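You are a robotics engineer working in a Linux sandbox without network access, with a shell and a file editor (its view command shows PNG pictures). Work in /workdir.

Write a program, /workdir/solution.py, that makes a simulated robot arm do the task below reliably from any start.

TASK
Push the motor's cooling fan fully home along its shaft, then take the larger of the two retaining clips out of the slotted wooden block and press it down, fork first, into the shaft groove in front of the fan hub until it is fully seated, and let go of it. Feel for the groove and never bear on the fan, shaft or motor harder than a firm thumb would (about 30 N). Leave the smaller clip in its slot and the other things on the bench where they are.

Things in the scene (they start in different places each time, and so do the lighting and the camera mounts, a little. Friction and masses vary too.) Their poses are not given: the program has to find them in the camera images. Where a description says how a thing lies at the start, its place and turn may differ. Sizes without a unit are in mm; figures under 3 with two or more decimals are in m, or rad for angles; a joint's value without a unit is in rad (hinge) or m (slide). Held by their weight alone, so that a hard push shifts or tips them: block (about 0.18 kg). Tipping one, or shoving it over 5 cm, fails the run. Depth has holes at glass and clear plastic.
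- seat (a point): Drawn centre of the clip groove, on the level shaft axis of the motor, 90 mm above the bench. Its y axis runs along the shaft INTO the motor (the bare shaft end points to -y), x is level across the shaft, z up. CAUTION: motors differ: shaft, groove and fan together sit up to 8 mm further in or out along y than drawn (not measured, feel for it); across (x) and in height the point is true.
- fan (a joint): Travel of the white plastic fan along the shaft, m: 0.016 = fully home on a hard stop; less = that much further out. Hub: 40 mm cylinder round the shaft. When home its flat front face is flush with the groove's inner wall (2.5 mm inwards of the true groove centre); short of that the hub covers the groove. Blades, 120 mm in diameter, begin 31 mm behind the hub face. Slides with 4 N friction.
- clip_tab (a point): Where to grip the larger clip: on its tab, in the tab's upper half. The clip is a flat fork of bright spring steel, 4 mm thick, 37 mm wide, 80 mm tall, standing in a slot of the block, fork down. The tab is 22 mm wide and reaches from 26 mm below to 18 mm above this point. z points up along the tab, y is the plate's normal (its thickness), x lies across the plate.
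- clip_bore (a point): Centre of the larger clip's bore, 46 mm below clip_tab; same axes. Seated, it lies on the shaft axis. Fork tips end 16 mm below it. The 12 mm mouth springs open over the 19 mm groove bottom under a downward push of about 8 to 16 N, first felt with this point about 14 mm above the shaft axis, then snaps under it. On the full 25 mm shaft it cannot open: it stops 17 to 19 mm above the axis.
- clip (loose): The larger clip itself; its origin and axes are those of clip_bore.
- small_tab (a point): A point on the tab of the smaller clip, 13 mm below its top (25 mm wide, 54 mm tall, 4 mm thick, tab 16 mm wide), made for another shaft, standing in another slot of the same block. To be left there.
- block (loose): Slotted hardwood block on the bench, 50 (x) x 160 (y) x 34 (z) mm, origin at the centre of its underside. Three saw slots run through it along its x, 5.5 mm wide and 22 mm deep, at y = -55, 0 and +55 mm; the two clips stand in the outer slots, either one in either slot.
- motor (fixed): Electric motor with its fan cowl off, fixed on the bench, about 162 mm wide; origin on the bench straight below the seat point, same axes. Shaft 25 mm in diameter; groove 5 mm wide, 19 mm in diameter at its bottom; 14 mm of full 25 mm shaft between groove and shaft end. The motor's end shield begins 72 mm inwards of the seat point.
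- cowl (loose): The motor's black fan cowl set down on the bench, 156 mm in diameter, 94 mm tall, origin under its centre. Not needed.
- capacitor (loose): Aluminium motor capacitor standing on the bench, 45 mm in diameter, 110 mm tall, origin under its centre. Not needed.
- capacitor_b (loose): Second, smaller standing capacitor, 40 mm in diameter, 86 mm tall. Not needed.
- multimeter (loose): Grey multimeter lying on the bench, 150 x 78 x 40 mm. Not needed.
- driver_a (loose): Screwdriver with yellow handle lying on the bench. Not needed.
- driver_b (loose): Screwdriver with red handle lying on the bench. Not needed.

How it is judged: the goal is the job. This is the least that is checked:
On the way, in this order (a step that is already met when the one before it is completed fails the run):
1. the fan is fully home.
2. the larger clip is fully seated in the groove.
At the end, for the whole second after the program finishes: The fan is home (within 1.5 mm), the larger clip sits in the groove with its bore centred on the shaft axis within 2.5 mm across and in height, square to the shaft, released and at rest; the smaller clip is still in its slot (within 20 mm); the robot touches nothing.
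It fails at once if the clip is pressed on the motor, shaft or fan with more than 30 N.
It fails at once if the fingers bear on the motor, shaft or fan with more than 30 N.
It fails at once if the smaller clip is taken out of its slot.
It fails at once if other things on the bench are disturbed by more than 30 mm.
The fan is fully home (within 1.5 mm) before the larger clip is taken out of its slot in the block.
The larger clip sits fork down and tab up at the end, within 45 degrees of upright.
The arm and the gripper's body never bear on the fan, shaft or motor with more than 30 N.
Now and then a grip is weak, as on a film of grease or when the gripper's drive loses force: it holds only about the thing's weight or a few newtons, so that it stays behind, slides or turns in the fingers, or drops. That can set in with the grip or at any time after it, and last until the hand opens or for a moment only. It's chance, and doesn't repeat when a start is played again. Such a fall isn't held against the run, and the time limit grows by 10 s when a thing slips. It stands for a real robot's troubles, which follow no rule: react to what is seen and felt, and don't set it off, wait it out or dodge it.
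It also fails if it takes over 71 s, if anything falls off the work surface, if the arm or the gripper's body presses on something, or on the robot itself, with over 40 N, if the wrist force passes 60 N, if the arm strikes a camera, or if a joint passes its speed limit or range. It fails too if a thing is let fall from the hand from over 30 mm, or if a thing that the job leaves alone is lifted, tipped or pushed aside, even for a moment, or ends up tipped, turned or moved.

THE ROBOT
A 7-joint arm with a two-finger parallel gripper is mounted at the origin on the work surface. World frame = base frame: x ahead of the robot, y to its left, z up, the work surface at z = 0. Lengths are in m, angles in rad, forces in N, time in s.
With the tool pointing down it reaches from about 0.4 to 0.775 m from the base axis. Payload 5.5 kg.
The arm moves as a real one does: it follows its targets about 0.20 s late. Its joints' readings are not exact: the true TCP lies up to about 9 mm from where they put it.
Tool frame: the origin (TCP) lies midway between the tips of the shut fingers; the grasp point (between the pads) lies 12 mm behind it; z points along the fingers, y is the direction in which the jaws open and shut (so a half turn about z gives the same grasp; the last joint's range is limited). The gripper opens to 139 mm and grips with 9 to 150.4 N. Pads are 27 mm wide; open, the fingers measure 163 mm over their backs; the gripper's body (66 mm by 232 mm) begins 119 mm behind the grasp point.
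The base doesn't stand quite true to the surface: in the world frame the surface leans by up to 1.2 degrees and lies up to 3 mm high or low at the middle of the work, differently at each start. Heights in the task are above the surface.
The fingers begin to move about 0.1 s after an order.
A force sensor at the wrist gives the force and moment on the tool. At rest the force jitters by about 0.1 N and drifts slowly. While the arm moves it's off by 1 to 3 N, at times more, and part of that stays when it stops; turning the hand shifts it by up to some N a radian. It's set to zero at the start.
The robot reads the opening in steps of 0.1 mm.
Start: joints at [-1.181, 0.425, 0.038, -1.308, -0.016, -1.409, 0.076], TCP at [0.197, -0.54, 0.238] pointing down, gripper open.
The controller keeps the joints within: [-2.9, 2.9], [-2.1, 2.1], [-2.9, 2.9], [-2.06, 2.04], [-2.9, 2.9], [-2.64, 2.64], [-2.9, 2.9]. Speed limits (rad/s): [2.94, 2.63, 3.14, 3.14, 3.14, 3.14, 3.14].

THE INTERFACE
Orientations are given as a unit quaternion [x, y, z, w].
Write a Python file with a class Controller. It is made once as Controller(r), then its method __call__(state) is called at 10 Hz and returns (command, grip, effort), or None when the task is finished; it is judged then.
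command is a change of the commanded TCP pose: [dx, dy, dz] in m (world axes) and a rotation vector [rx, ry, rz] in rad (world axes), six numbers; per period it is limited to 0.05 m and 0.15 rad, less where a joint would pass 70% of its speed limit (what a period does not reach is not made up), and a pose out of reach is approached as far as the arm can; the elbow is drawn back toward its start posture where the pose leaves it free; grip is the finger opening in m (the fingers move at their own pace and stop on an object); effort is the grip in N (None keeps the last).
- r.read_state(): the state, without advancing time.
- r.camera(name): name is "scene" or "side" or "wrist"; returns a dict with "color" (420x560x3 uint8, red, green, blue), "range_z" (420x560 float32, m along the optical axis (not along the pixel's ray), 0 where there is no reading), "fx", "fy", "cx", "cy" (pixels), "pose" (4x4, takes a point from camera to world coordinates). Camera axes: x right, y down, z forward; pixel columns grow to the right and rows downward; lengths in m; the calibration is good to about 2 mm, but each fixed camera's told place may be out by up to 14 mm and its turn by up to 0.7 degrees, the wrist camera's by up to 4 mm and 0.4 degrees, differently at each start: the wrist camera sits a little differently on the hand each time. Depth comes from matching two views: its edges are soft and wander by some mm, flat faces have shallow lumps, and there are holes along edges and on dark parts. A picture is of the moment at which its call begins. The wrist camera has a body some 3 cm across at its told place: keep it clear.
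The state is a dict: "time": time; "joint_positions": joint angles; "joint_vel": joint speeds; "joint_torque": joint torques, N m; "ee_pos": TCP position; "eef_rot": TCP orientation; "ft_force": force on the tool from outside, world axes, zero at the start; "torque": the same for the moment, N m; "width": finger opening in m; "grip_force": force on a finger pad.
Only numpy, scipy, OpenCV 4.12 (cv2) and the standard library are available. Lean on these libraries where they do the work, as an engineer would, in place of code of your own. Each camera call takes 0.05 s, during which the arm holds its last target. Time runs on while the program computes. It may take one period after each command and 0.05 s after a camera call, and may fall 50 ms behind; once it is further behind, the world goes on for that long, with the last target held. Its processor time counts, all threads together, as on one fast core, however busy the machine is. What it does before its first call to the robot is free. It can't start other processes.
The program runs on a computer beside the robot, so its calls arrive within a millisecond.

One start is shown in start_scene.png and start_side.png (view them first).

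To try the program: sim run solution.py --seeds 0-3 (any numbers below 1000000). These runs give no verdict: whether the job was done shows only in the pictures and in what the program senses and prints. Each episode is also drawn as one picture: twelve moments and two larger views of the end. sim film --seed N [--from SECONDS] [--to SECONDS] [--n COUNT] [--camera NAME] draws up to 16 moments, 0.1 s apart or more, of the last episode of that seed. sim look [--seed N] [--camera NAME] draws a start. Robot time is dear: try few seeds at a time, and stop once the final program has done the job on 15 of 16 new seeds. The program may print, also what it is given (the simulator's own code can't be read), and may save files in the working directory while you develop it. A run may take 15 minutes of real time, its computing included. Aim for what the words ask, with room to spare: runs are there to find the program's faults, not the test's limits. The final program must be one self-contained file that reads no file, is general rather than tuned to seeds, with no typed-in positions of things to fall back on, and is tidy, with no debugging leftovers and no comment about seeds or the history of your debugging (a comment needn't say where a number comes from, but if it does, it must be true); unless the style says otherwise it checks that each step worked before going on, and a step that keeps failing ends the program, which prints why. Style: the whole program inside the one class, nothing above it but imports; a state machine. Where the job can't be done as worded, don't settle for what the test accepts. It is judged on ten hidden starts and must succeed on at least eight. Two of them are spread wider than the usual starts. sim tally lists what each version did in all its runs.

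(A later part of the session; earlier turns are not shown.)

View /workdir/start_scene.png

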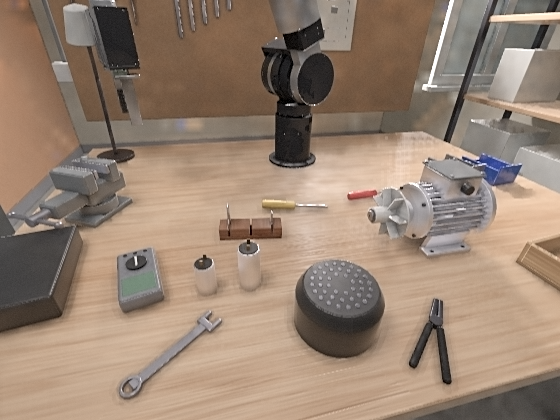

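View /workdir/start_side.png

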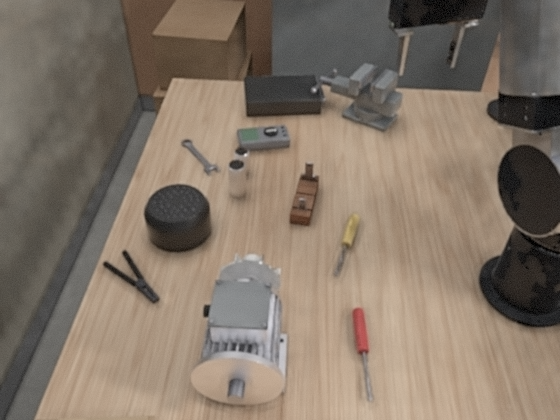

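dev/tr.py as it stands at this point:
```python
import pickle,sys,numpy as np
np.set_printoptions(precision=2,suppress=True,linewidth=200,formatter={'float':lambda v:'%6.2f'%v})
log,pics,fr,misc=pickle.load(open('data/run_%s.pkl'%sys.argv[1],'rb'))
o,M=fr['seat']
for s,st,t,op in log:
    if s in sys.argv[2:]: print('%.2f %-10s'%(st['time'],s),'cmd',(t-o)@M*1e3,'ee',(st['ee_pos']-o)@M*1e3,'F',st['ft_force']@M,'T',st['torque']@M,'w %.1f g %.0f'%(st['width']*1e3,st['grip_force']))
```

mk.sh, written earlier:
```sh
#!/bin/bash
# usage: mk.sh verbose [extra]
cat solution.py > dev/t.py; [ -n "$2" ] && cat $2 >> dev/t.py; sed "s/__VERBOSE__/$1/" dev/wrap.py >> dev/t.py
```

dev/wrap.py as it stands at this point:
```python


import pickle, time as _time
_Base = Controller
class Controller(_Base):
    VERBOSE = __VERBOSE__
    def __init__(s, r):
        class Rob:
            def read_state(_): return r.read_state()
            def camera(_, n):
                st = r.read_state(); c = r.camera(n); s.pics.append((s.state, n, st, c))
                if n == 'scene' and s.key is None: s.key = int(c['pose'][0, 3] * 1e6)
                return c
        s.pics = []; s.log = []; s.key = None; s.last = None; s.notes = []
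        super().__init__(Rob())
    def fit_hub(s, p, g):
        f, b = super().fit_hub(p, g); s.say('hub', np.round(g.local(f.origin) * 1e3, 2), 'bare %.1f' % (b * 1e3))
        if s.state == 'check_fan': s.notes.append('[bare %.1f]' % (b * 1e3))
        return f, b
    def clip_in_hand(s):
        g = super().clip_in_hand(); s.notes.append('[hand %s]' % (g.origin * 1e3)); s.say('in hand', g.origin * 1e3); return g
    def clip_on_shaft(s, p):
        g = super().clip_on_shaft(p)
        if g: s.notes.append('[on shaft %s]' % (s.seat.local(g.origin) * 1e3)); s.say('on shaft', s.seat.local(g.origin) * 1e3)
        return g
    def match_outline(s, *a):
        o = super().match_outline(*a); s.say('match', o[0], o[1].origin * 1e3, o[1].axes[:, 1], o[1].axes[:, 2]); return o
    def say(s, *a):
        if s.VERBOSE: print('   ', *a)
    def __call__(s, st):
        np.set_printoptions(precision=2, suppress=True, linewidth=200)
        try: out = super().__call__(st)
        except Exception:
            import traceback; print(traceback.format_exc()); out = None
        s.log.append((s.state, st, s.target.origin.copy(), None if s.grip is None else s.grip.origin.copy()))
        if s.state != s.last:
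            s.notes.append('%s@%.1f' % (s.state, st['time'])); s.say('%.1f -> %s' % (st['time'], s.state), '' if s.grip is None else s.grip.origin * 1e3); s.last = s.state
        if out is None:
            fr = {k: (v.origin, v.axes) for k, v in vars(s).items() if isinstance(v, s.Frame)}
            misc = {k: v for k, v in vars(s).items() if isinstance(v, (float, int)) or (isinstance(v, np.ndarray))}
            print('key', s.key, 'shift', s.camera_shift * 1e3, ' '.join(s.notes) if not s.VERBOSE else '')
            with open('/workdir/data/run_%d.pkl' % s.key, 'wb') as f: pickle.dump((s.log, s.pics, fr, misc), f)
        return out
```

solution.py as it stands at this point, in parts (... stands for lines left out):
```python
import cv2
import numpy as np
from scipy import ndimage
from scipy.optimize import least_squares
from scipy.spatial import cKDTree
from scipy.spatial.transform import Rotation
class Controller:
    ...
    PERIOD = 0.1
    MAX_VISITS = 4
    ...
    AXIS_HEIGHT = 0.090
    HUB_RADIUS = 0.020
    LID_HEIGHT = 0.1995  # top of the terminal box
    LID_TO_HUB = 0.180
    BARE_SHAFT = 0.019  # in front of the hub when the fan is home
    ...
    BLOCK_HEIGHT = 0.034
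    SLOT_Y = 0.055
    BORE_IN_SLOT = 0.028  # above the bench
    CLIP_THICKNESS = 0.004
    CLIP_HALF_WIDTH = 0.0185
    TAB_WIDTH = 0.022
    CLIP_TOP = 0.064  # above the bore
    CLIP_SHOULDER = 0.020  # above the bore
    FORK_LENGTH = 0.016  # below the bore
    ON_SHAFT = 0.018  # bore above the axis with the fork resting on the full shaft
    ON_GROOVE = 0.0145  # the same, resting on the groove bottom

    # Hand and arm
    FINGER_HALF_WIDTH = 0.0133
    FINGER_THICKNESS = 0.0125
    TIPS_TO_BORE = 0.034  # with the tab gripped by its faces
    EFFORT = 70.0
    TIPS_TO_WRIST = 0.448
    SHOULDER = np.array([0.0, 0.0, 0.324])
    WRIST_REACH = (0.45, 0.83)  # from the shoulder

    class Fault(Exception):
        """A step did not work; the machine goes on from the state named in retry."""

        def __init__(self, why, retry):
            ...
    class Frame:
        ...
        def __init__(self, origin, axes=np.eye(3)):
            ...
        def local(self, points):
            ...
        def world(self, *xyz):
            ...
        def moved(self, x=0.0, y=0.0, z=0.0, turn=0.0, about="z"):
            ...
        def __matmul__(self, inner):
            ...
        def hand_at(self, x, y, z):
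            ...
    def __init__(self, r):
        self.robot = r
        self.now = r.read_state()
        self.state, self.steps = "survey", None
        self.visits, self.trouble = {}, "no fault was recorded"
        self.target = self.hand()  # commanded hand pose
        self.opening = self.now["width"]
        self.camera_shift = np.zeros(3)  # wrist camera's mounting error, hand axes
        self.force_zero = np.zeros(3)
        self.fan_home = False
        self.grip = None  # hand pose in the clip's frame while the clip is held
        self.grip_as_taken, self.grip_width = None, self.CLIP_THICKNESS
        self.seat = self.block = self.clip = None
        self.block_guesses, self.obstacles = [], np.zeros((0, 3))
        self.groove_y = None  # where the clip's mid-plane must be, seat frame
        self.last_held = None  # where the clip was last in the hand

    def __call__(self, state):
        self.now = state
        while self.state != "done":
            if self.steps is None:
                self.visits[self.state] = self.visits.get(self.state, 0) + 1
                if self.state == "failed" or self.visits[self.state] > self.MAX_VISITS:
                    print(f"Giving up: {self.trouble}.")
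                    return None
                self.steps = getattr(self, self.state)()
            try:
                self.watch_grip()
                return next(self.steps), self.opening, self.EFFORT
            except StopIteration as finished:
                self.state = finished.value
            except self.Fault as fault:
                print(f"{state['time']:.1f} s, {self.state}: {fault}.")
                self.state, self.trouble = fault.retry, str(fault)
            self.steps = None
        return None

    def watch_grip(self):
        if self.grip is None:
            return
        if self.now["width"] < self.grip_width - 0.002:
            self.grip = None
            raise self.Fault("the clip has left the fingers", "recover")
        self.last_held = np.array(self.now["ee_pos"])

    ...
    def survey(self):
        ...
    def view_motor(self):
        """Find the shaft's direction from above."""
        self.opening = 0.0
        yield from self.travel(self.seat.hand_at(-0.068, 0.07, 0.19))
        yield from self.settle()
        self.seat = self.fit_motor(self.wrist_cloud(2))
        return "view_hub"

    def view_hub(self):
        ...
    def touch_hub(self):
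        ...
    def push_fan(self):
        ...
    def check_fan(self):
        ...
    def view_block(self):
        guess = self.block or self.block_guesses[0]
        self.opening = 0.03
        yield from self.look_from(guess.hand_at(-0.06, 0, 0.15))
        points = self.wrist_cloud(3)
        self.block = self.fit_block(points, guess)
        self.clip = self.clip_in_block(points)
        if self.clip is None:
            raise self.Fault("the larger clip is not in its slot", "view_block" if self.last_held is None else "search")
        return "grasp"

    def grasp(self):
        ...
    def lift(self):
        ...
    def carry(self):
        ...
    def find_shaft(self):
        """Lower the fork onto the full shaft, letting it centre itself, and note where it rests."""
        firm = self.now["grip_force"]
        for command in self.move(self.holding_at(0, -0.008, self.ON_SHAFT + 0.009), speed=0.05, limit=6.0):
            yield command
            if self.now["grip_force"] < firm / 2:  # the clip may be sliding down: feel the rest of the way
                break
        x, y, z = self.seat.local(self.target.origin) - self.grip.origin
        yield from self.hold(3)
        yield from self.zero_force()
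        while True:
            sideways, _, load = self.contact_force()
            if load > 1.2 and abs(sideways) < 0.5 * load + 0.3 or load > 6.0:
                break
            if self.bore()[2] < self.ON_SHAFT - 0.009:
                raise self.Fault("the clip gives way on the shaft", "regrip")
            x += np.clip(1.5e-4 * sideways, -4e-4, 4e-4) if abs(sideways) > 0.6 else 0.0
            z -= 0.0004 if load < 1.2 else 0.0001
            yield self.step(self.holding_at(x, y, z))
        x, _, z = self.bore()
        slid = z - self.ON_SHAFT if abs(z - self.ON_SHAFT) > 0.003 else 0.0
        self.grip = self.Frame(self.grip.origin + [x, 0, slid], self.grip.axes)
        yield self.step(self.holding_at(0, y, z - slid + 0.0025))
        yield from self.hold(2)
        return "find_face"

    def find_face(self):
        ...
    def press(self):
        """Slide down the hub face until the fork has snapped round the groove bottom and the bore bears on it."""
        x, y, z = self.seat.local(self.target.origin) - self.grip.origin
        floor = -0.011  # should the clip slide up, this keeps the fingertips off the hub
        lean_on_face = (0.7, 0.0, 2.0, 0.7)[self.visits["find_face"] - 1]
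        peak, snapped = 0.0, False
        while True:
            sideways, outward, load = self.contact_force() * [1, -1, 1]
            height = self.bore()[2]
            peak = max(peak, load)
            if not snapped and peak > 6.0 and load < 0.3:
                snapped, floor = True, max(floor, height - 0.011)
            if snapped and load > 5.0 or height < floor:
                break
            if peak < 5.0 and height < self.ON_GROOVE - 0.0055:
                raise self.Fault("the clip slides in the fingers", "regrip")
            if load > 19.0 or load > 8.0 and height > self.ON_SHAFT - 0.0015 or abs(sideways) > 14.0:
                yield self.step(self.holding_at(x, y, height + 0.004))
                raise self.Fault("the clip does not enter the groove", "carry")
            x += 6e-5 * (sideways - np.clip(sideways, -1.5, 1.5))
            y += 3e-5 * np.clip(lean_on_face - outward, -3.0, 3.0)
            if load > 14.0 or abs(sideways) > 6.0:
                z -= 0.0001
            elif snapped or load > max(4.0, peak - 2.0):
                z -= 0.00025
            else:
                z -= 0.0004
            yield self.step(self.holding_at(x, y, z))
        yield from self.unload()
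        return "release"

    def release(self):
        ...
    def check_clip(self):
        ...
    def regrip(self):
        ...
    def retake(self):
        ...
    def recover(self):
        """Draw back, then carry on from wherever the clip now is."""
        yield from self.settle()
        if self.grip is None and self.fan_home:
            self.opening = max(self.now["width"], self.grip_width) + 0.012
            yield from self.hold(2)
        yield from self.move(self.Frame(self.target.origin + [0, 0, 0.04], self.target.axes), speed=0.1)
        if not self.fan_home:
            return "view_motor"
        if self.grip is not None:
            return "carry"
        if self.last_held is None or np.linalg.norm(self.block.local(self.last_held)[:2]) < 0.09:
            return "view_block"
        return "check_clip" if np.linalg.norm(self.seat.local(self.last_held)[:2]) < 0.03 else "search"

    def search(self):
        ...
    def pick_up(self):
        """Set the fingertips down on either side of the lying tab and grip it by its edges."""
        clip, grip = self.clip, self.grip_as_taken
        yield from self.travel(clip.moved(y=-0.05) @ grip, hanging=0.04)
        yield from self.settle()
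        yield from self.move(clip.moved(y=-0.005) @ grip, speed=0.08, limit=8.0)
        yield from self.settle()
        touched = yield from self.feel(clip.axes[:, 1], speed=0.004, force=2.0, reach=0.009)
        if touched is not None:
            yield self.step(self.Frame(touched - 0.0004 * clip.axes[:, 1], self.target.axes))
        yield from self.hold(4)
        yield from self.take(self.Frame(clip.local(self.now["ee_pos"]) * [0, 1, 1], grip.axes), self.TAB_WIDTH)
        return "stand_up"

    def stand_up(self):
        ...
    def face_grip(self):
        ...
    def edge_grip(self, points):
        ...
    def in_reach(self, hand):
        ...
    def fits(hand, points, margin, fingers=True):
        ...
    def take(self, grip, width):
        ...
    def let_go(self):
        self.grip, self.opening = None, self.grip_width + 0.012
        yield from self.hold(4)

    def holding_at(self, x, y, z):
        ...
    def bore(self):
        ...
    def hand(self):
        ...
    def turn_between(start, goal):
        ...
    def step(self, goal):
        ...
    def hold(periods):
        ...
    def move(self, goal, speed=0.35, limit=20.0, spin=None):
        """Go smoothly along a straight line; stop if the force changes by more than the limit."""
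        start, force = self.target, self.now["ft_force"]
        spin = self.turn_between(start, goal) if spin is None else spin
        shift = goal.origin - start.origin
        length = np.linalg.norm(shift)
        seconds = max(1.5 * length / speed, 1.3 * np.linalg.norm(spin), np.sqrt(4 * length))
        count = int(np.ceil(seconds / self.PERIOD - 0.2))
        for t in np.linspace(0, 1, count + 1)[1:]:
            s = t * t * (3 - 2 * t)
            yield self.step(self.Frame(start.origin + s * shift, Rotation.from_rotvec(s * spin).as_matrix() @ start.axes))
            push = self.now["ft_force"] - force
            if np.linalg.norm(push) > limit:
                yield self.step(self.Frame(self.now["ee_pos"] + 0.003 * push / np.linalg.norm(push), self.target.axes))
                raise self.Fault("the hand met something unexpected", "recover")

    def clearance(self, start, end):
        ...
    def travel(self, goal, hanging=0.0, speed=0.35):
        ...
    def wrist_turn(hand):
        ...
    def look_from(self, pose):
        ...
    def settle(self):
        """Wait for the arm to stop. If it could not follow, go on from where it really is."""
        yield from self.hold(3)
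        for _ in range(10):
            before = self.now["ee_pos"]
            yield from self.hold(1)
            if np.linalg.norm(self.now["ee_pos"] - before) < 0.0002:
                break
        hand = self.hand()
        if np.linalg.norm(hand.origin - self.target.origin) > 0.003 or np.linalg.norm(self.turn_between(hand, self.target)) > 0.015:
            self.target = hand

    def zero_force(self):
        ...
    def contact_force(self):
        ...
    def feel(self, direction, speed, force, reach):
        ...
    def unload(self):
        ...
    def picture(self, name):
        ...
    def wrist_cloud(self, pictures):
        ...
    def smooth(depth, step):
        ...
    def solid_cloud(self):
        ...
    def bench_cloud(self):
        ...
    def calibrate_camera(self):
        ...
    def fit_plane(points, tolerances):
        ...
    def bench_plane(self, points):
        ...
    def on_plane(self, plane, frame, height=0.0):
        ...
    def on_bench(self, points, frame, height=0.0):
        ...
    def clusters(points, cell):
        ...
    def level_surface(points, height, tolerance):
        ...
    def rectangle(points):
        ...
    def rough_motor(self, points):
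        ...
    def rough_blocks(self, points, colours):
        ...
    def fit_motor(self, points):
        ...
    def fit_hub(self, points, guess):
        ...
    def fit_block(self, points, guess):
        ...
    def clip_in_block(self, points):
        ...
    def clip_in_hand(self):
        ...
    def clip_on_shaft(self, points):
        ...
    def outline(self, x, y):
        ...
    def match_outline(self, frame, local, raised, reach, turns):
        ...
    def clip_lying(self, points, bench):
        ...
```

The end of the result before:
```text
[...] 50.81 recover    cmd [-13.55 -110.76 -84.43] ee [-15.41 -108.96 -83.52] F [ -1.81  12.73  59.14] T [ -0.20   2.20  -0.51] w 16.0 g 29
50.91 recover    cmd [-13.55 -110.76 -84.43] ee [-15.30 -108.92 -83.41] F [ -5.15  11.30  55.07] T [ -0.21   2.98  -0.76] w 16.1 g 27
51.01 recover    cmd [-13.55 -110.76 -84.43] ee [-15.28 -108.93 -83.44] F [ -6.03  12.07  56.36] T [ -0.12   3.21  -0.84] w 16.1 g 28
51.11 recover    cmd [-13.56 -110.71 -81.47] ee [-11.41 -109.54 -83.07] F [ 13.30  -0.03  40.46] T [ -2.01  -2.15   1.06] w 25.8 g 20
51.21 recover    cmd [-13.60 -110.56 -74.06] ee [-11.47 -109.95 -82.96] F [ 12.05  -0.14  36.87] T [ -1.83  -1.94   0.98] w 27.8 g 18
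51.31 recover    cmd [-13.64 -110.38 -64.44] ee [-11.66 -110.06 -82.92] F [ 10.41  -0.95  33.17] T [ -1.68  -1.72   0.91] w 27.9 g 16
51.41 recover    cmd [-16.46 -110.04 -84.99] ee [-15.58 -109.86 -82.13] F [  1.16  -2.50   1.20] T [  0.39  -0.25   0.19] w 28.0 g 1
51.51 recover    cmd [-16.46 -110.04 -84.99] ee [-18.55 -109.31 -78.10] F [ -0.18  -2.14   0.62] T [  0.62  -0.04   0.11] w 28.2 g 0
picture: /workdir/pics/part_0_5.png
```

```bash
cd /workdir; python3 - <<'E'
s=open('solution.py').read()
def rep(a,b):
    global s
    assert s.count(a)==1,a
    s=s.replace(a,b)
rep("    EFFORT = 70.0\n","    FACE_EFFORT = 70.0\n    EDGE_EFFORT = 25.0  # more makes the pads ride over the thin edges\n")
rep("self.opening, self.EFFORT","self.opening, self.effort")
rep('''        self.opening = self.now["width"]
''','''        self.opening, self.effort = self.now["width"], self.FACE_EFFORT
''')
rep('''        self.opening = 0.0
        yield from self.hold(5)
        if abs(self.now["width"] - width) > 0.0018:''','''        self.opening, self.effort = 0.0, self.FACE_EFFORT if width == self.CLIP_THICKNESS else self.EDGE_EFFORT
        yield from self.hold(5)
        if not width / 2 < self.now["width"] < width + 0.002:''')
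rep('self.now["width"] < self.grip_width - 0.002','self.now["width"] < self.grip_width / 2')
rep('''            push = self.now["ft_force"] - force
            if np.linalg.norm(push) > limit:
                yield self.step(self.Frame(self.now["ee_pos"] + 0.003 * push / np.linalg.norm(push), self.target.axes))
''','''            if np.linalg.norm(self.now["ft_force"] - force) > limit:
                hand = self.hand()
                yield self.step(self.Frame(hand.origin - 0.003 * shift / max(length, 0.003), hand.axes))
''')
rep("self.target.axes), speed=0.1)\n        if not self.fan_home","self.target.axes), speed=0.1, limit=np.inf)\n        if not self.fan_home")
rep('''                raise self.Fault("the clip does not enter the groove", "carry")''','''                yield from self.hold(3)
                raise self.Fault("the clip does not enter the groove", "carry")''')
rep('''        yield from self.hold(4)
        yield from self.take(self.Frame(clip''','''        yield from self.hold(3)
        self.opening = self.TAB_WIDTH + 0.002
        yield from self.hold(2)
        yield from self.take(self.Frame(clip''')
rep("speed=0.004, force=2.0, reach=0.009","speed=0.003, force=1.0, reach=0.008")
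rep("clip.moved(y=-0.005) @ grip","clip.moved(y=-0.004) @ grip")
rep("touched - 0.0004 * clip","touched - 0.0001 * clip")
open('solution.py','w').write(s)
E
dev/mk.sh 1 dev/x.py; sim run dev/t.py --seeds 5 | tail -28; python3 dev/tr.py 1127093 pick_up stand_up carry find_shaft find_face press| awk '$1>35 && ($1<38 || NR%4==0)' | cut -c1-150
```

```text
        4.7 -> view_hub 
        hub [ 1.59 -0.05  0.09] bare 4.5
        6.4 -> touch_hub 
        9.9 -> push_fan 
        15.1 -> check_fan 
        hub [-0.01 -0.32 -0.15] bare 16.6
        16.5 -> view_block 
        19.4 -> grasp 
        22.4 -> lift [ 0.  0. 34.]
        23.1 -> carry [ 0.  0. 34.]
    25.3 s, carry: the clip has left the fingers.
        25.3 -> recover 
        27.3 -> search 
        match 0.754493236541748 [ 606.59 -135.31   -2.95] [0.01 1.   0.02] [ 0.   -0.02  1.  ]
        match 0.7713639140129089 [ 606.6  -135.39    1.11] [0.01 1.   0.02] [ 0.   -0.02  1.  ]
        28.9 -> pick_up 
        37.7 -> stand_up [ 0.   -1.51 38.93]
        42.3 -> carry [ 0.   -1.51 38.93]
        43.8 -> find_shaft [ 0.   -1.51 38.93]
        45.9 -> find_face [ 0.11 -1.51 46.07]
        49.0 -> press [ 0.11 -1.51 46.07]
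    55.9 s, press: the clip does not enter the groove.
        55.9 -> carry [ 0.11 -1.51 46.07]
        56.5 -> find_shaft [ 0.11 -1.51 46.07]
        61.4 -> find_face [-0.03 -1.51 41.96]
        65.3 -> press [-0.03 -1.51 41.96]
seed 5 drawn, picture: /workdir/pics/film_36_5.png
1 run
35.10 pick_up    cmd [-11.09 -106.60 -85.47] ee [-11.19 -106.67 -84.29] F [  0.44  -3.03   0.33] T [  0.25  -0.11   0.13] w 40.0 g 0
35.20 pick_up    cmd [-11.08 -106.60 -85.87] ee [-11.19 -106.68 -84.68] F [  0.64  -3.10   0.28] T [  0.27  -0.13   0.15] w 40.0 g 0
35.30 pick_up    cmd [-11.08 -106.60 -86.27] ee [-11.18 -106.67 -85.09] F [  0.70  -3.23   0.39] T [  0.26  -0.14   0.14] w 40.0 g 0
35.40 pick_up    cmd [-11.08 -106.60 -86.67] ee [-11.18 -106.68 -85.48] F [  0.51  -3.00   0.59] T [  0.26  -0.12   0.15] w 40.0 g 0
35.50 pick_up    cmd [-11.08 -106.60 -87.07] ee [-11.18 -106.67 -85.88] F [  0.83  -3.08   0.40] T [  0.25  -0.12   0.14] w 40.0 g 0
35.60 pick_up    cmd [-11.08 -106.60 -87.47] ee [-11.19 -106.67 -86.29] F [  0.45  -3.15   0.45] T [  0.28  -0.13   0.14] w 40.0 g 0
35.70 pick_up    cmd [-11.08 -106.60 -87.87] ee [-11.18 -106.67 -86.68] F [  0.64  -3.23   0.61] T [  0.26  -0.13   0.15] w 40.0 g 0
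35.80 pick_up    cmd [-11.08 -106.60 -88.27] ee [-11.18 -106.67 -87.09] F [  0.73  -3.00   0.34] T [  0.27  -0.11   0.14] w 40.0 g 0
35.90 pick_up    cmd [-11.08 -106.60 -88.67] ee [-11.17 -106.68 -87.47] F [  0.56  -2.83   1.74] T [  0.23  -0.10   0.13] w 40.0 g 1
36.00 pick_up    cmd [-11.15 -106.71 -87.23] ee [-11.15 -106.71 -87.63] F [ -1.21  -1.68   8.13] T [  0.31   0.38   0.04] w 40.0 g 4
36.10 pick_up    cmd [-11.15 -106.71 -87.23] ee [-11.14 -106.72 -87.69] F [ -1.92  -0.82  11.74] T [  0.32   0.65   0.00] w 40.0 g 6
36.20 pick_up    cmd [-11.15 -106.71 -87.23] ee [-11.13 -106.71 -87.59] F [ -1.38  -1.96   6.77] T [  0.27   0.46   0.05] w 40.0 g 3
36.30 pick_up    cmd [-11.15 -106.71 -87.23] ee [-11.13 -106.70 -87.50] F [ -0.44  -2.59   2.56] T [  0.27   0.18   0.08] w 40.0 g 1
36.40 pick_up    cmd [-11.15 -106.71 -87.23] ee [-11.08 -106.70 -87.37] F [  0.68  -3.04   0.50] T [  0.27  -0.12   0.14] w 40.0 g 0
36.50 pick_up    cmd [-11.15 -106.71 -87.23] ee [-10.97 -106.72 -87.22] F [  0.78  -3.16   0.66] T [  0.28  -0.14   0.14] w 40.0 g 0
36.60 pick_up    cmd [-11.15 -106.71 -87.23] ee [-11.00 -106.73 -87.27] F [  0.71  -3.19   0.43] T [  0.24  -0.13   0.15] w 40.0 g 0
36.70 pick_up    cmd [-11.15 -106.71 -87.23] ee [-11.03 -106.72 -87.32] F [  0.10  -2.87   0.39] T [  0.23  -0.19   0.15] w 21.9 g 1
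36.80 pick_up    cmd [-11.15 -106.71 -87.23] ee [-11.03 -106.72 -87.31] F [  0.81  -3.19   0.20] T [  0.27  -0.14   0.14] w 18.7 g 70
36.90 pick_up    cmd [-11.15 -106.71 -87.23] ee [-11.03 -106.72 -87.28] F [  0.57  -3.16   0.05] T [  0.29  -0.13   0.15] w 18.6 g 70
41.71 pick_up    cmd [-181.18 -164.60 109.97] ee [-192.80 -168.69 109.96] F [ -1.90  -2.17  -0.22] T [ -0.18   0.16   0.07] w 40.0 g 0
42.11 pick_up    cmd [-138.05 -149.73 109.88] ee [-171.08 -161.42 110.20] F [ -2.40  -2.30  -0.40] T [ -0.12   0.03   0.09] w 40.0 g 0
42.51 pick_up    cmd [-82.36 -130.53 109.76] ee [-123.66 -146.13 109.61] F [ -1.56  -2.90  -0.22] T [  0.08  -0.14   0.12] w 40.0 g 0
42.91 pick_up    cmd [-34.21 -113.94 109.66] ee [-68.67 -126.84 108.67] F [  1.02  -1.40   1.33] T [  0.36  -0.25   0.14] w 40.0 g 0
43.31 pick_up    cmd [-13.70 -106.86 109.62] ee [-26.49 -111.69 107.98] F [  1.18  -3.37   0.98] T [  0.59  -0.23   0.15] w 40.0 g 0
43.71 pick_up    cmd [-13.50 -107.69  66.19] ee [-13.38 -107.11 104.21] F [  1.39  -2.30   1.64] T [  0.59  -0.17   0.13] w 40.0 g 0
44.11 pick_up    cmd [-13.17 -109.12  -8.51] ee [-13.10 -108.43  45.92] F [  0.96  -3.23   1.70] T [  0.61  -0.14   0.14] w 40.0 g 0
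44.51 pick_up    cmd [-13.05 -109.63 -34.89] ee [-13.75 -109.69 -21.29] F [  0.87  -2.44  -0.80] T [  0.66  -0.16   0.13] w 40.0 g 0
44.91 pick_up    cmd [-13.05 -109.63 -34.89] ee [-13.11 -109.78 -33.93] F [  0.82  -2.62   0.70] T [  0.61  -0.15   0.14] w 40.0 g 0
45.31 pick_up    cmd [-13.05 -109.64 -40.57] ee [-13.27 -109.76 -34.90] F [  0.74  -2.50   0.73] T [  0.61  -0.14   0.12] w 40.0 g 0
45.71 pick_up    cmd [-13.03 -109.69 -68.23] ee [-12.53 -109.57 -47.37] F [  0.94  -3.06   0.90] T [  0.61  -0.15   0.15] w 40.0 g 0
46.11 pick_up    cmd [-13.02 -109.71 -79.89] ee [-13.38 -109.79 -74.03] F [  0.65  -1.81   0.43] T [  0.64  -0.15   0.13] w 40.0 g 0
46.51 pick_up    cmd [-13.02 -109.71 -79.89] ee [-13.37 -109.88 -79.57] F [  0.69  -2.69   0.62] T [  0.60  -0.15   0.14] w 40.0 g 0
46.91 pick_up    cmd [-13.02 -109.71 -81.09] ee [-13.24 -109.82 -80.04] F [  0.93  -2.69   0.44] T [  0.62  -0.14   0.14] w 40.0 g 0
47.31 pick_up    cmd [-13.01 -109.71 -82.69] ee [-13.14 -109.79 -81.53] F [  0.88  -2.40   0.65] T [  0.62  -0.15   0.12] w 40.0 g 0
47.71 pick_up    cmd [-13.01 -109.71 -84.29] ee [-13.12 -109.78 -83.10] F [  0.75  -2.34   0.59] T [  0.62  -0.14   0.12] w 40.0 g 0
48.11 pick_up    cmd [-13.01 -109.72 -85.89] ee [-13.11 -109.79 -84.70] F [  0.95  -2.40   0.51] T [  0.62  -0.15   0.13] w 40.0 g 0
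48.51 pick_up    cmd [-13.07 -109.85 -85.70] ee [-13.07 -109.85 -86.10] F [ -0.70  -1.13   6.50] T [  0.49   0.20   0.03] w 40.0 g 3
48.91 pick_up    cmd [-13.07 -109.85 -85.70] ee [-13.08 -109.83 -85.95] F [  0.35  -2.30   2.21] T [  0.60  -0.07   0.12] w 40.0 g 1
49.31 pick_up    cmd [-13.07 -109.85 -85.70] ee [-12.76 -110.06 -85.33] F [ -1.14  -1.98   6.87] T [  0.27   0.32  -0.02] w 15.5 g 79
```

```bash
cd /workdir; sed -i "s/        s.log.append((s.state/        if st['time'] > 70.5: out = None\n        s.log.append((s.state/" dev/wrap.py; sim film --seed 5 --from 37 --to 57 --n 12 --camera scene;  sim film --seed 5 --from 37 --to 57 --n 12 --camera wrist; ls -t pics | head -3
```

```text
picture: /workdir/pics/part_1_5.png
picture: /workdir/pics/part_2_5.png
part_2_5.png
part_1_5.png
film_36_5.png
```

View /workdir/pics/part_1_5.png

View /workdir/pics/part_2_5.png

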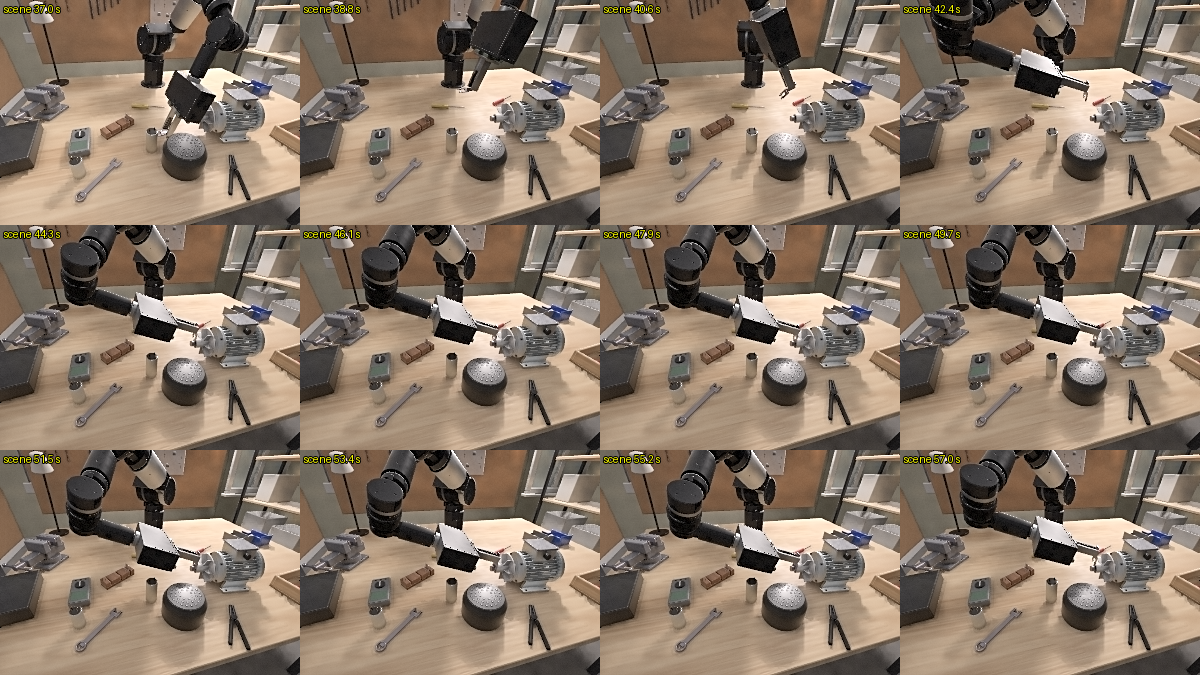

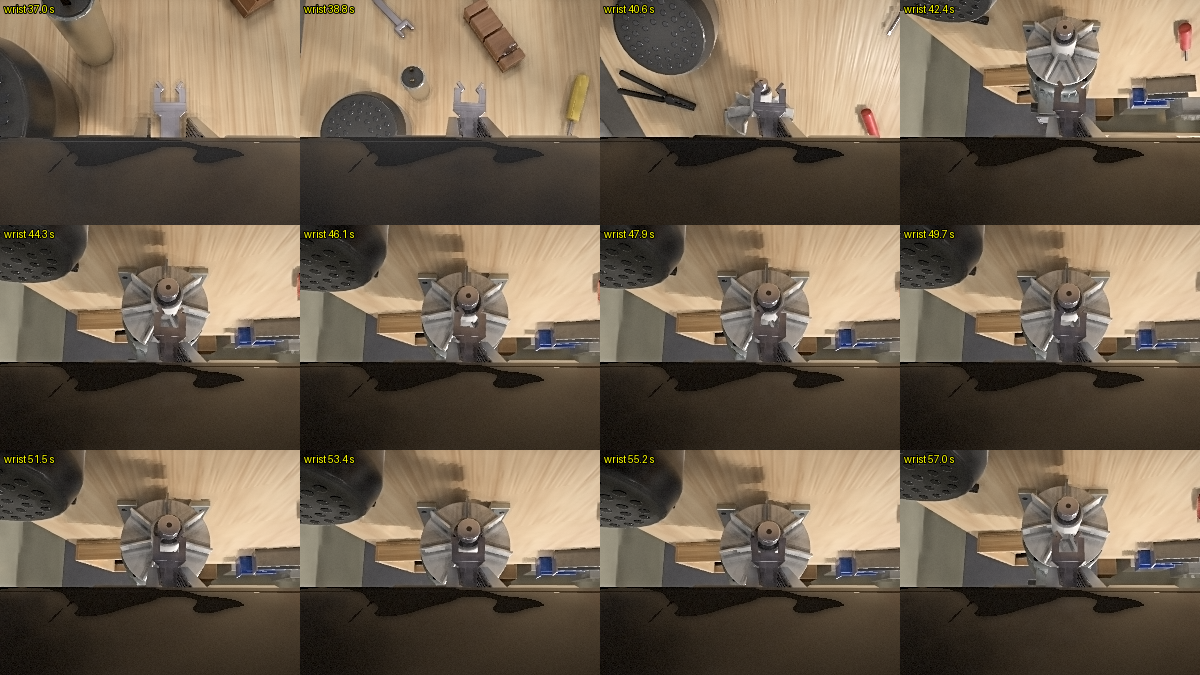

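```bash
cd /workdir; dev/mk.sh 1 dev/x.py; sed -i 's/> 70.5: out/> 56.5: out/' dev/t.py; sim run dev/t.py --seeds 5 | tail -12; python3 dev/tr.py 1127093 pick_up stand_up carry find_shaft find_face press| awk '$1>36.5 && $1<38 || $1>43.6 && ($1<46.3 || NR%2==0)' | cut -c1-150
```

```text
        27.3 -> search 
        match 0.754493236541748 [ 606.59 -135.31   -2.95] [0.01 1.   0.02] [ 0.   -0.02  1.  ]
        match 0.7713639140129089 [ 606.6  -135.39    1.11] [0.01 1.   0.02] [ 0.   -0.02  1.  ]
        28.9 -> pick_up 
        37.7 -> stand_up [ 0.   -1.51 38.93]
        42.3 -> carry [ 0.   -1.51 38.93]
        43.8 -> find_shaft [ 0.   -1.51 38.93]
        46.7 -> find_face [ 1.32 -1.51 44.42]
        50.4 -> press [ 1.32 -1.51 44.42]
    key 1127093 shift [-3.1  -1.75 -1.28] 
seed 5 drawn, picture: /workdir/pics/film_37_5.png
1 run
36.60 pick_up    cmd [-23.30 -113.54 -85.89] ee [-23.30 -113.54 -85.99] F [ -0.47   2.55   4.37] T [  0.76   0.22  -0.02] w 40.0 g 3
36.70 pick_up    cmd [-23.30 -113.54 -85.89] ee [-23.28 -113.56 -86.07] F [ -1.48   3.63   7.95] T [  0.73   0.45  -0.10] w 40.0 g 4
36.80 pick_up    cmd [-23.30 -113.54 -85.89] ee [-23.24 -113.57 -86.13] F [ -3.22   4.15  11.11] T [  0.65   0.87  -0.25] w 40.0 g 6
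36.90 pick_up    cmd [-23.30 -113.54 -85.89] ee [-23.21 -113.58 -86.19] F [ -5.19   5.21  14.59] T [  0.63   1.29  -0.37] w 40.0 g 8
37.00 pick_up    cmd [-23.30 -113.54 -85.89] ee [-23.20 -113.60 -86.24] F [ -6.12   6.22  17.90] T [  0.59   1.47  -0.45] w 40.0 g 9
37.10 pick_up    cmd [-23.30 -113.54 -85.89] ee [-23.20 -113.60 -86.27] F [ -6.56   6.66  19.55] T [  0.57   1.57  -0.50] w 40.0 g 10
37.20 pick_up    cmd [-23.30 -113.54 -85.89] ee [-22.33 -113.93 -86.12] F [  3.72   2.41  10.15] T [  0.20  -0.99   0.35] w 27.5 g 6
37.30 pick_up    cmd [-23.30 -113.54 -85.89] ee [-22.24 -114.05 -86.16] F [  3.76   3.11  11.84] T [  0.26  -0.98   0.35] w 24.5 g 6
37.40 pick_up    cmd [-23.30 -113.54 -85.89] ee [-22.19 -114.14 -86.16] F [  1.52   2.36  11.92] T [  0.05  -0.36   0.15] w 20.6 g 26
37.50 pick_up    cmd [-23.30 -113.54 -85.89] ee [-22.18 -114.14 -86.14] F [  1.60   2.33  11.29] T [  0.08  -0.33   0.14] w 20.6 g 26
37.60 pick_up    cmd [-23.30 -113.54 -85.89] ee [-22.17 -114.14 -86.15] F [  1.32   2.19  11.43] T [  0.06  -0.29   0.13] w 20.6 g 26
37.70 stand_up   cmd [-23.33 -113.42 -79.47] ee [-22.17 -114.14 -86.15] F [  1.23   2.33  11.50] T [  0.05  -0.26   0.10] w 20.6 g 26
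37.80 stand_up   cmd [-23.40 -113.09 -62.07] ee [-22.15 -114.12 -86.12] F [  1.05   1.33   9.60] T [ -0.03  -0.18   0.09] w 20.4 g 26
37.90 stand_up   cmd [-23.52 -112.60 -36.43] ee [-23.49 -114.10 -84.97] F [  1.50   1.92  -2.18] T [  0.94  -0.03   0.07] w 20.3 g 25
43.70 carry      cmd [ -0.00  -9.51  85.93] ee [ -0.31 -14.72  87.42] F [  1.38  -4.98  -1.20] T [ -2.37   0.03  -0.24] w 20.3 g 25
43.80 find_shaft cmd [ -0.00  -9.51  84.45] ee [ -0.26 -10.86  87.05] F [  0.94  -4.53  -0.98] T [ -2.37   0.03  -0.24] w 20.3 g 25
43.90 find_shaft cmd [ -0.00  -9.51  80.74] ee [ -0.11  -9.74  86.47] F [  0.89  -5.11  -0.98] T [ -2.40   0.03  -0.24] w 20.3 g 25
44.00 find_shaft cmd [ -0.00  -9.51  75.93] ee [  0.23  -9.02  86.30] F [  0.97  -5.37  -1.08] T [ -2.36   0.04  -0.23] w 20.3 g 25
44.10 find_shaft cmd [ -0.00  -9.51  71.11] ee [  0.44  -9.06  84.72] F [  0.94  -5.35  -0.44] T [ -2.33   0.02  -0.26] w 20.3 g 25
44.20 find_shaft cmd [ -0.00  -9.51  67.41] ee [  0.30  -9.37  80.76] F [  0.63  -5.88  -0.00] T [ -2.37   0.03  -0.25] w 20.3 g 25
44.30 find_shaft cmd [ -0.00  -9.51  65.93] ee [  0.04  -9.50  75.71] F [  1.01  -5.72  -0.99] T [ -2.39   0.02  -0.23] w 20.3 g 25
44.40 find_shaft cmd [ -0.00  -9.51  65.93] ee [ -0.16  -9.50  71.02] F [  0.53  -5.48  -1.86] T [ -2.44   0.05  -0.24] w 20.3 g 25
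44.50 find_shaft cmd [ -0.00  -9.51  65.93] ee [ -0.25  -9.46  67.82] F [  0.77  -5.25  -1.54] T [ -2.45   0.02  -0.24] w 20.3 g 25
44.60 find_shaft cmd [ -0.00  -9.51  65.93] ee [ -0.21  -9.48  66.48] F [  0.92  -5.24  -1.06] T [ -2.41   0.03  -0.26] w 20.3 g 25
44.70 find_shaft cmd [ -0.00  -9.51  65.93] ee [ -0.08  -9.55  66.25] F [  1.11  -5.09  -1.05] T [ -2.39   0.04  -0.24] w 20.3 g 25
44.80 find_shaft cmd [ -0.00  -9.51  65.93] ee [ -0.05  -9.60  66.16] F [  1.07  -5.30  -1.03] T [ -2.40   0.03  -0.23] w 20.3 g 25
44.90 find_shaft cmd [ -0.00  -9.51  65.53] ee [ -0.05  -9.62  66.11] F [  0.98  -5.28  -0.99] T [ -2.40   0.03  -0.24] w 20.3 g 25
45.00 find_shaft cmd [ -0.00  -9.51  65.13] ee [ -0.04  -9.63  66.09] F [  1.01  -5.38  -1.19] T [ -2.39   0.05  -0.24] w 20.3 g 25
45.10 find_shaft cmd [ -0.00  -9.51  64.73] ee [ -0.02  -9.65  66.01] F [  0.96  -5.10  -1.02] T [ -2.38   0.03  -0.25] w 20.3 g 25
45.20 find_shaft cmd [ -0.00  -9.51  64.33] ee [  0.01  -9.62  65.70] F [  1.07  -5.27  -0.43] T [ -2.30  -0.01  -0.31] w 20.3 g 25
45.30 find_shaft cmd [ -0.00  -9.51  63.93] ee [  0.02  -9.57  65.26] F [  1.52  -5.19  -0.56] T [ -2.22  -0.04  -0.36] w 20.3 g 25
45.40 find_shaft cmd [  0.12  -9.51  63.53] ee [  0.04  -9.55  64.84] F [  1.84  -5.24  -0.13] T [ -2.15  -0.09  -0.43] w 20.3 g 25
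45.50 find_shaft cmd [  0.26  -9.51  63.13] ee [  0.06  -9.55  64.46] F [  2.00  -5.22   0.02] T [ -2.08  -0.13  -0.50] w 20.3 g 25
45.60 find_shaft cmd [  0.41  -9.51  63.03] ee [  0.11  -9.55  64.07] F [  2.05  -5.18   0.21] T [ -2.02  -0.16  -0.56] w 20.3 g 25
45.70 find_shaft cmd [  0.61  -9.51  62.93] ee [  0.14  -9.51  63.66] F [  2.39  -5.53   0.38] T [ -1.95  -0.19  -0.62] w 20.3 g 25
45.80 find_shaft cmd [  0.85  -9.51  62.83] ee [  0.14  -9.41  63.32] F [  2.66  -5.32   0.64] T [ -1.89  -0.23  -0.68] w 20.3 g 25
45.90 find_shaft cmd [  1.13  -9.51  62.73] ee [  0.11  -9.30  63.10] F [  2.91  -5.27   1.13] T [ -1.83  -0.27  -0.72] w 20.3 g 25
46.00 find_shaft cmd [  1.38  -9.51  62.63] ee [  0.15  -9.23  62.94] F [  2.70  -5.26   0.89] T [ -1.83  -0.28  -0.72] w 20.3 g 25
46.10 find_shaft cmd [  1.59  -9.51  62.53] ee [  0.49  -9.37  62.81] F [  2.51  -4.90   0.89] T [ -1.89  -0.23  -0.65] w 20.3 g 25
46.20 find_shaft cmd [  1.78  -9.51  62.43] ee [  0.81  -9.49  62.66] F [  2.33  -5.21   0.56] T [ -1.95  -0.21  -0.62] w 20.3 g 25
46.40 find_shaft cmd [  1.32  -9.51  64.92] ee [  1.32  -9.57  62.42] F [  1.78  -5.25   0.24] T [ -2.06  -0.14  -0.54] w 20.3 g 25
46.60 find_shaft cmd [  1.32  -9.51  64.92] ee [  1.59  -9.65  62.52] F [  2.02  -5.10  -1.02] T [ -2.31  -0.09  -0.47] w 20.3 g 25
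46.80 find_face  cmd [  1.32  -9.51  64.92] ee [  1.57  -9.97  63.78] F [  0.96  -5.27  -1.04] T [ -2.39   0.04  -0.24] w 20.3 g 25
47.00 find_face  cmd [  1.32  -8.71  64.92] ee [  1.43  -9.74  64.60] F [  1.00  -5.21  -1.12] T [ -2.39   0.03  -0.25] w 20.3 g 25
47.20 find_face  cmd [  1.32  -7.91  64.92] ee [  0.93  -9.15  64.91] F [  0.91  -5.26  -1.36] T [ -2.40   0.02  -0.23] w 20.3 g 25
47.40 find_face  cmd [  1.32  -7.11  64.92] ee [  0.97  -8.60  64.93] F [  0.98  -5.01  -1.40] T [ -2.39   0.04  -0.24] w 20.3 g 25
47.60 find_face  cmd [  1.32  -6.31  64.92] ee [  1.06  -8.08  64.79] F [  0.80  -5.11  -1.30] T [ -2.41   0.04  -0.24] w 20.3 g 25
47.80 find_face  cmd [  1.32  -5.51  64.92] ee [  1.21  -7.45  64.86] F [  0.91  -5.39  -1.13] T [ -2.40   0.04  -0.24] w 20.3 g 25
48.00 find_face  cmd [  1.32  -4.71  64.92] ee [  1.22  -6.26  64.91] F [  0.92  -5.15  -0.98] T [ -2.40   0.04  -0.23] w 20.3 g 25
48.20 find_face  cmd [  1.32  -3.91  64.92] ee [  1.22  -5.21  64.93] F [  0.85  -5.43  -1.08] T [ -2.40   0.05  -0.24] w 20.3 g 25
48.40 find_face  cmd [  1.32  -3.11  64.92] ee [  1.22  -4.39  64.92] F [  0.81  -5.51  -1.29] T [ -2.40   0.04  -0.23] w 20.3 g 25
48.60 find_face  cmd [  1.32  -2.31  64.92] ee [  1.22  -3.60  64.92] F [  0.76  -5.57  -0.92] T [ -2.42   0.05  -0.23] w 20.3 g 25
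48.80 find_face  cmd [  1.32  -1.51  64.92] ee [  1.23  -2.80  64.93] F [  0.90  -5.78  -1.25] T [ -2.42   0.04  -0.24] w 20.3 g 25
49.00 find_face  cmd [  1.32  -0.71  64.92] ee [  1.23  -2.00  64.92] F [  0.73  -5.92  -1.06] T [ -2.43   0.05  -0.23] w 20.3 g 25
49.20 find_face  cmd [  1.32   0.09  64.92] ee [  1.23  -1.20  64.92] F [  0.86  -5.98  -1.06] T [ -2.46   0.03  -0.24] w 20.3 g 25
49.40 find_face  cmd [  1.32   0.89  64.92] ee [  1.22  -0.40  64.91] F [  0.88  -6.15  -1.02] T [ -2.49   0.05  -0.23] w 20.3 g 25
49.60 find_face  cmd [  1.32   1.69  64.92] ee [  1.21   0.39  64.90] F [  0.84  -6.40  -1.35] T [ -2.53   0.06  -0.20] w 20.3 g 25
49.80 find_face  cmd [  1.32   2.49  64.92] ee [  1.21   1.22  64.91] F [  0.59  -6.35  -0.95] T [ -2.56   0.05  -0.18] w 20.3 g 25
50.00 find_face  cmd [  1.32   3.29  64.92] ee [  1.22   2.07  64.97] F [  0.75  -6.31  -1.07] T [ -2.55   0.06  -0.18] w 20.3 g 25
50.20 find_face  cmd [  1.32   2.49  64.92] ee [  1.23   2.92  65.02] F [  0.43  -6.61  -1.15] T [ -2.57   0.07  -0.18] w 20.3 g 25
50.40 press      cmd [  1.32   2.47  64.52] ee [  1.23   3.38  65.07] F [  0.59  -6.49  -1.01] T [ -2.56   0.06  -0.19] w 20.3 g 25
50.60 press      cmd [  1.32   2.45  63.72] ee [  1.38   3.29  65.10] F [  0.37  -6.29  -1.20] T [ -2.53   0.07  -0.15] w 20.3 g 25
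50.80 press      cmd [  1.32   2.44  62.92] ee [  1.81   3.03  65.11] F [  1.01  -6.24  -0.65] T [ -2.42   0.06  -0.21] w 20.3 g 25
51.00 press      cmd [  1.32   2.43  62.12] ee [  1.42   2.82  63.68] F [  0.94  -6.12  -0.75] T [ -2.46   0.04  -0.23] w 20.3 g 25
51.20 press      cmd [  1.32   2.42  61.32] ee [  1.13   2.67  62.69] F [  0.98  -6.37  -0.73] T [ -2.38   0.01  -0.28] w 20.3 g 25
51.40 press      cmd [  1.32   2.41  60.52] ee [  0.99   2.61  62.06] F [  1.46  -5.98  -0.07] T [ -2.24  -0.06  -0.38] w 20.3 g 25
51.60 press      cmd [  1.32   2.43  59.72] ee [  1.00   2.53  61.26] F [  1.85  -5.75   0.59] T [ -2.11  -0.12  -0.47] w 20.3 g 25
51.80 press      cmd [  1.32   2.44  58.92] ee [  1.23   2.40  60.33] F [  2.06  -5.89   0.69] T [ -1.98  -0.18  -0.58] w 20.3 g 25
52.00 press      cmd [  1.32   2.46  58.12] ee [  1.33   2.31  59.48] F [  2.52  -5.80   1.33] T [ -1.87  -0.25  -0.68] w 20.3 g 25
52.20 press      cmd [  1.33   2.47  57.32] ee [  1.37   2.28  58.74] F [  2.65  -5.70   1.75] T [ -1.69  -0.25  -0.67] w 20.3 g 25
52.40 press      cmd [  1.34   2.49  56.67] ee [  1.33   2.23  57.95] F [  2.83  -5.79   3.10] T [ -1.34  -0.26  -0.73] w 20.3 g 25
52.60 press      cmd [  1.36   2.44  56.02] ee [  1.06   1.94  56.83] F [  1.27  -7.44   2.65] T [ -1.50  -0.08  -0.34] w 20.3 g 25
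52.80 press      cmd [  1.36   2.37  55.52] ee [  1.08   1.95  56.47] F [  1.32  -7.16   4.78] T [ -1.08  -0.04  -0.27] w 20.3 g 25
53.00 press      cmd [  1.36   2.29  55.02] ee [  1.13   1.99  56.09] F [  1.07  -7.38   4.98] T [ -0.94  -0.04  -0.24] w 20.3 g 25
53.20 press      cmd [  1.36   2.20  54.52] ee [  1.24   1.93  55.65] F [  1.35  -7.72   5.49] T [ -0.88  -0.04  -0.25] w 20.3 g 25
53.40 press      cmd [  1.36   2.09  54.02] ee [  1.27   1.88  55.26] F [  1.43  -7.78   6.69] T [ -0.61  -0.06  -0.29] w 20.3 g 25
53.60 press      cmd [  1.36   1.98  53.52] ee [  1.30   1.87  54.95] F [  1.22  -7.87   7.39] T [ -0.49  -0.06  -0.31] w 20.3 g 25
53.80 press      cmd [  1.36   1.86  53.02] ee [  1.33   1.87  54.65] F [  1.78  -8.15   8.41] T [ -0.20  -0.10  -0.37] w 20.3 g 25
54.00 press      cmd [  1.36   1.73  52.52] ee [  1.41   1.84  54.32] F [  1.69  -8.26   9.33] T [  0.07  -0.13  -0.37] w 20.3 g 25
54.20 press      cmd [  1.36   1.62  52.02] ee [  1.50   1.84  54.07] F [  1.96  -7.81  10.91] T [  0.50  -0.12  -0.41] w 20.3 g 25
54.40 press      cmd [  1.36   1.51  51.52] ee [  1.56   1.84  53.82] F [  1.91  -7.90  12.55] T [  0.92  -0.11  -0.39] w 20.3 g 25
54.60 press      cmd [  1.36   1.41  51.32] ee [  1.59   1.87  53.55] F [  1.69  -7.71  13.80] T [  1.32  -0.09  -0.39] w 20.3 g 25
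54.80 press      cmd [  1.36   1.33  51.12] ee [  1.58   1.84  53.27] F [  1.86  -7.25  14.23] T [  1.40  -0.09  -0.38] w 20.3 g 25
55.00 press      cmd [  1.36   1.24  50.92] ee [  1.59   1.80  53.10] F [  1.75  -7.51  14.51] T [  1.51  -0.08  -0.37] w 20.3 g 25
55.20 press      cmd [  1.36   1.15  50.72] ee [  1.59   1.76  52.92] F [  1.84  -7.32  14.71] T [  1.59  -0.09  -0.39] w 20.3 g 25
55.40 press      cmd [  1.36   1.07  50.52] ee [  1.59   1.72  52.74] F [  1.82  -7.29  14.55] T [  1.59  -0.08  -0.43] w 20.3 g 25
55.60 press      cmd [  1.36   0.99  50.32] ee [  1.60   1.69  52.57] F [  1.62  -7.43  15.13] T [  1.68  -0.08  -0.36] w 20.3 g 25
55.80 press      cmd [  1.36   0.90  50.12] ee [  1.63   1.66  52.43] F [  1.85  -7.55  15.46] T [  1.82  -0.08  -0.39] w 20.3 g 25
56.00 press      cmd [  1.36   0.81  49.92] ee [  1.51   1.53  52.04] F [  1.80  -7.72  13.70] T [  1.36  -0.12  -0.43] w 20.3 g 25
56.20 press      cmd [  1.36   0.70  49.72] ee [  1.44   1.43  51.72] F [  1.84  -7.78  13.05] T [  1.18  -0.13  -0.45] w 20.3 g 25
56.40 press      cmd [  1.36   0.59  49.52] ee [  1.42   1.34  51.45] F [  1.99  -7.93  13.03] T [  1.07  -0.14  -0.49] w 20.3 g 25
56.60 press      cmd [  1.36   0.48  49.02] ee [  1.43   1.28  51.20] F [  1.91  -7.89  13.03] T [  1.08  -0.12  -0.47] w 20.3 g 25
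```

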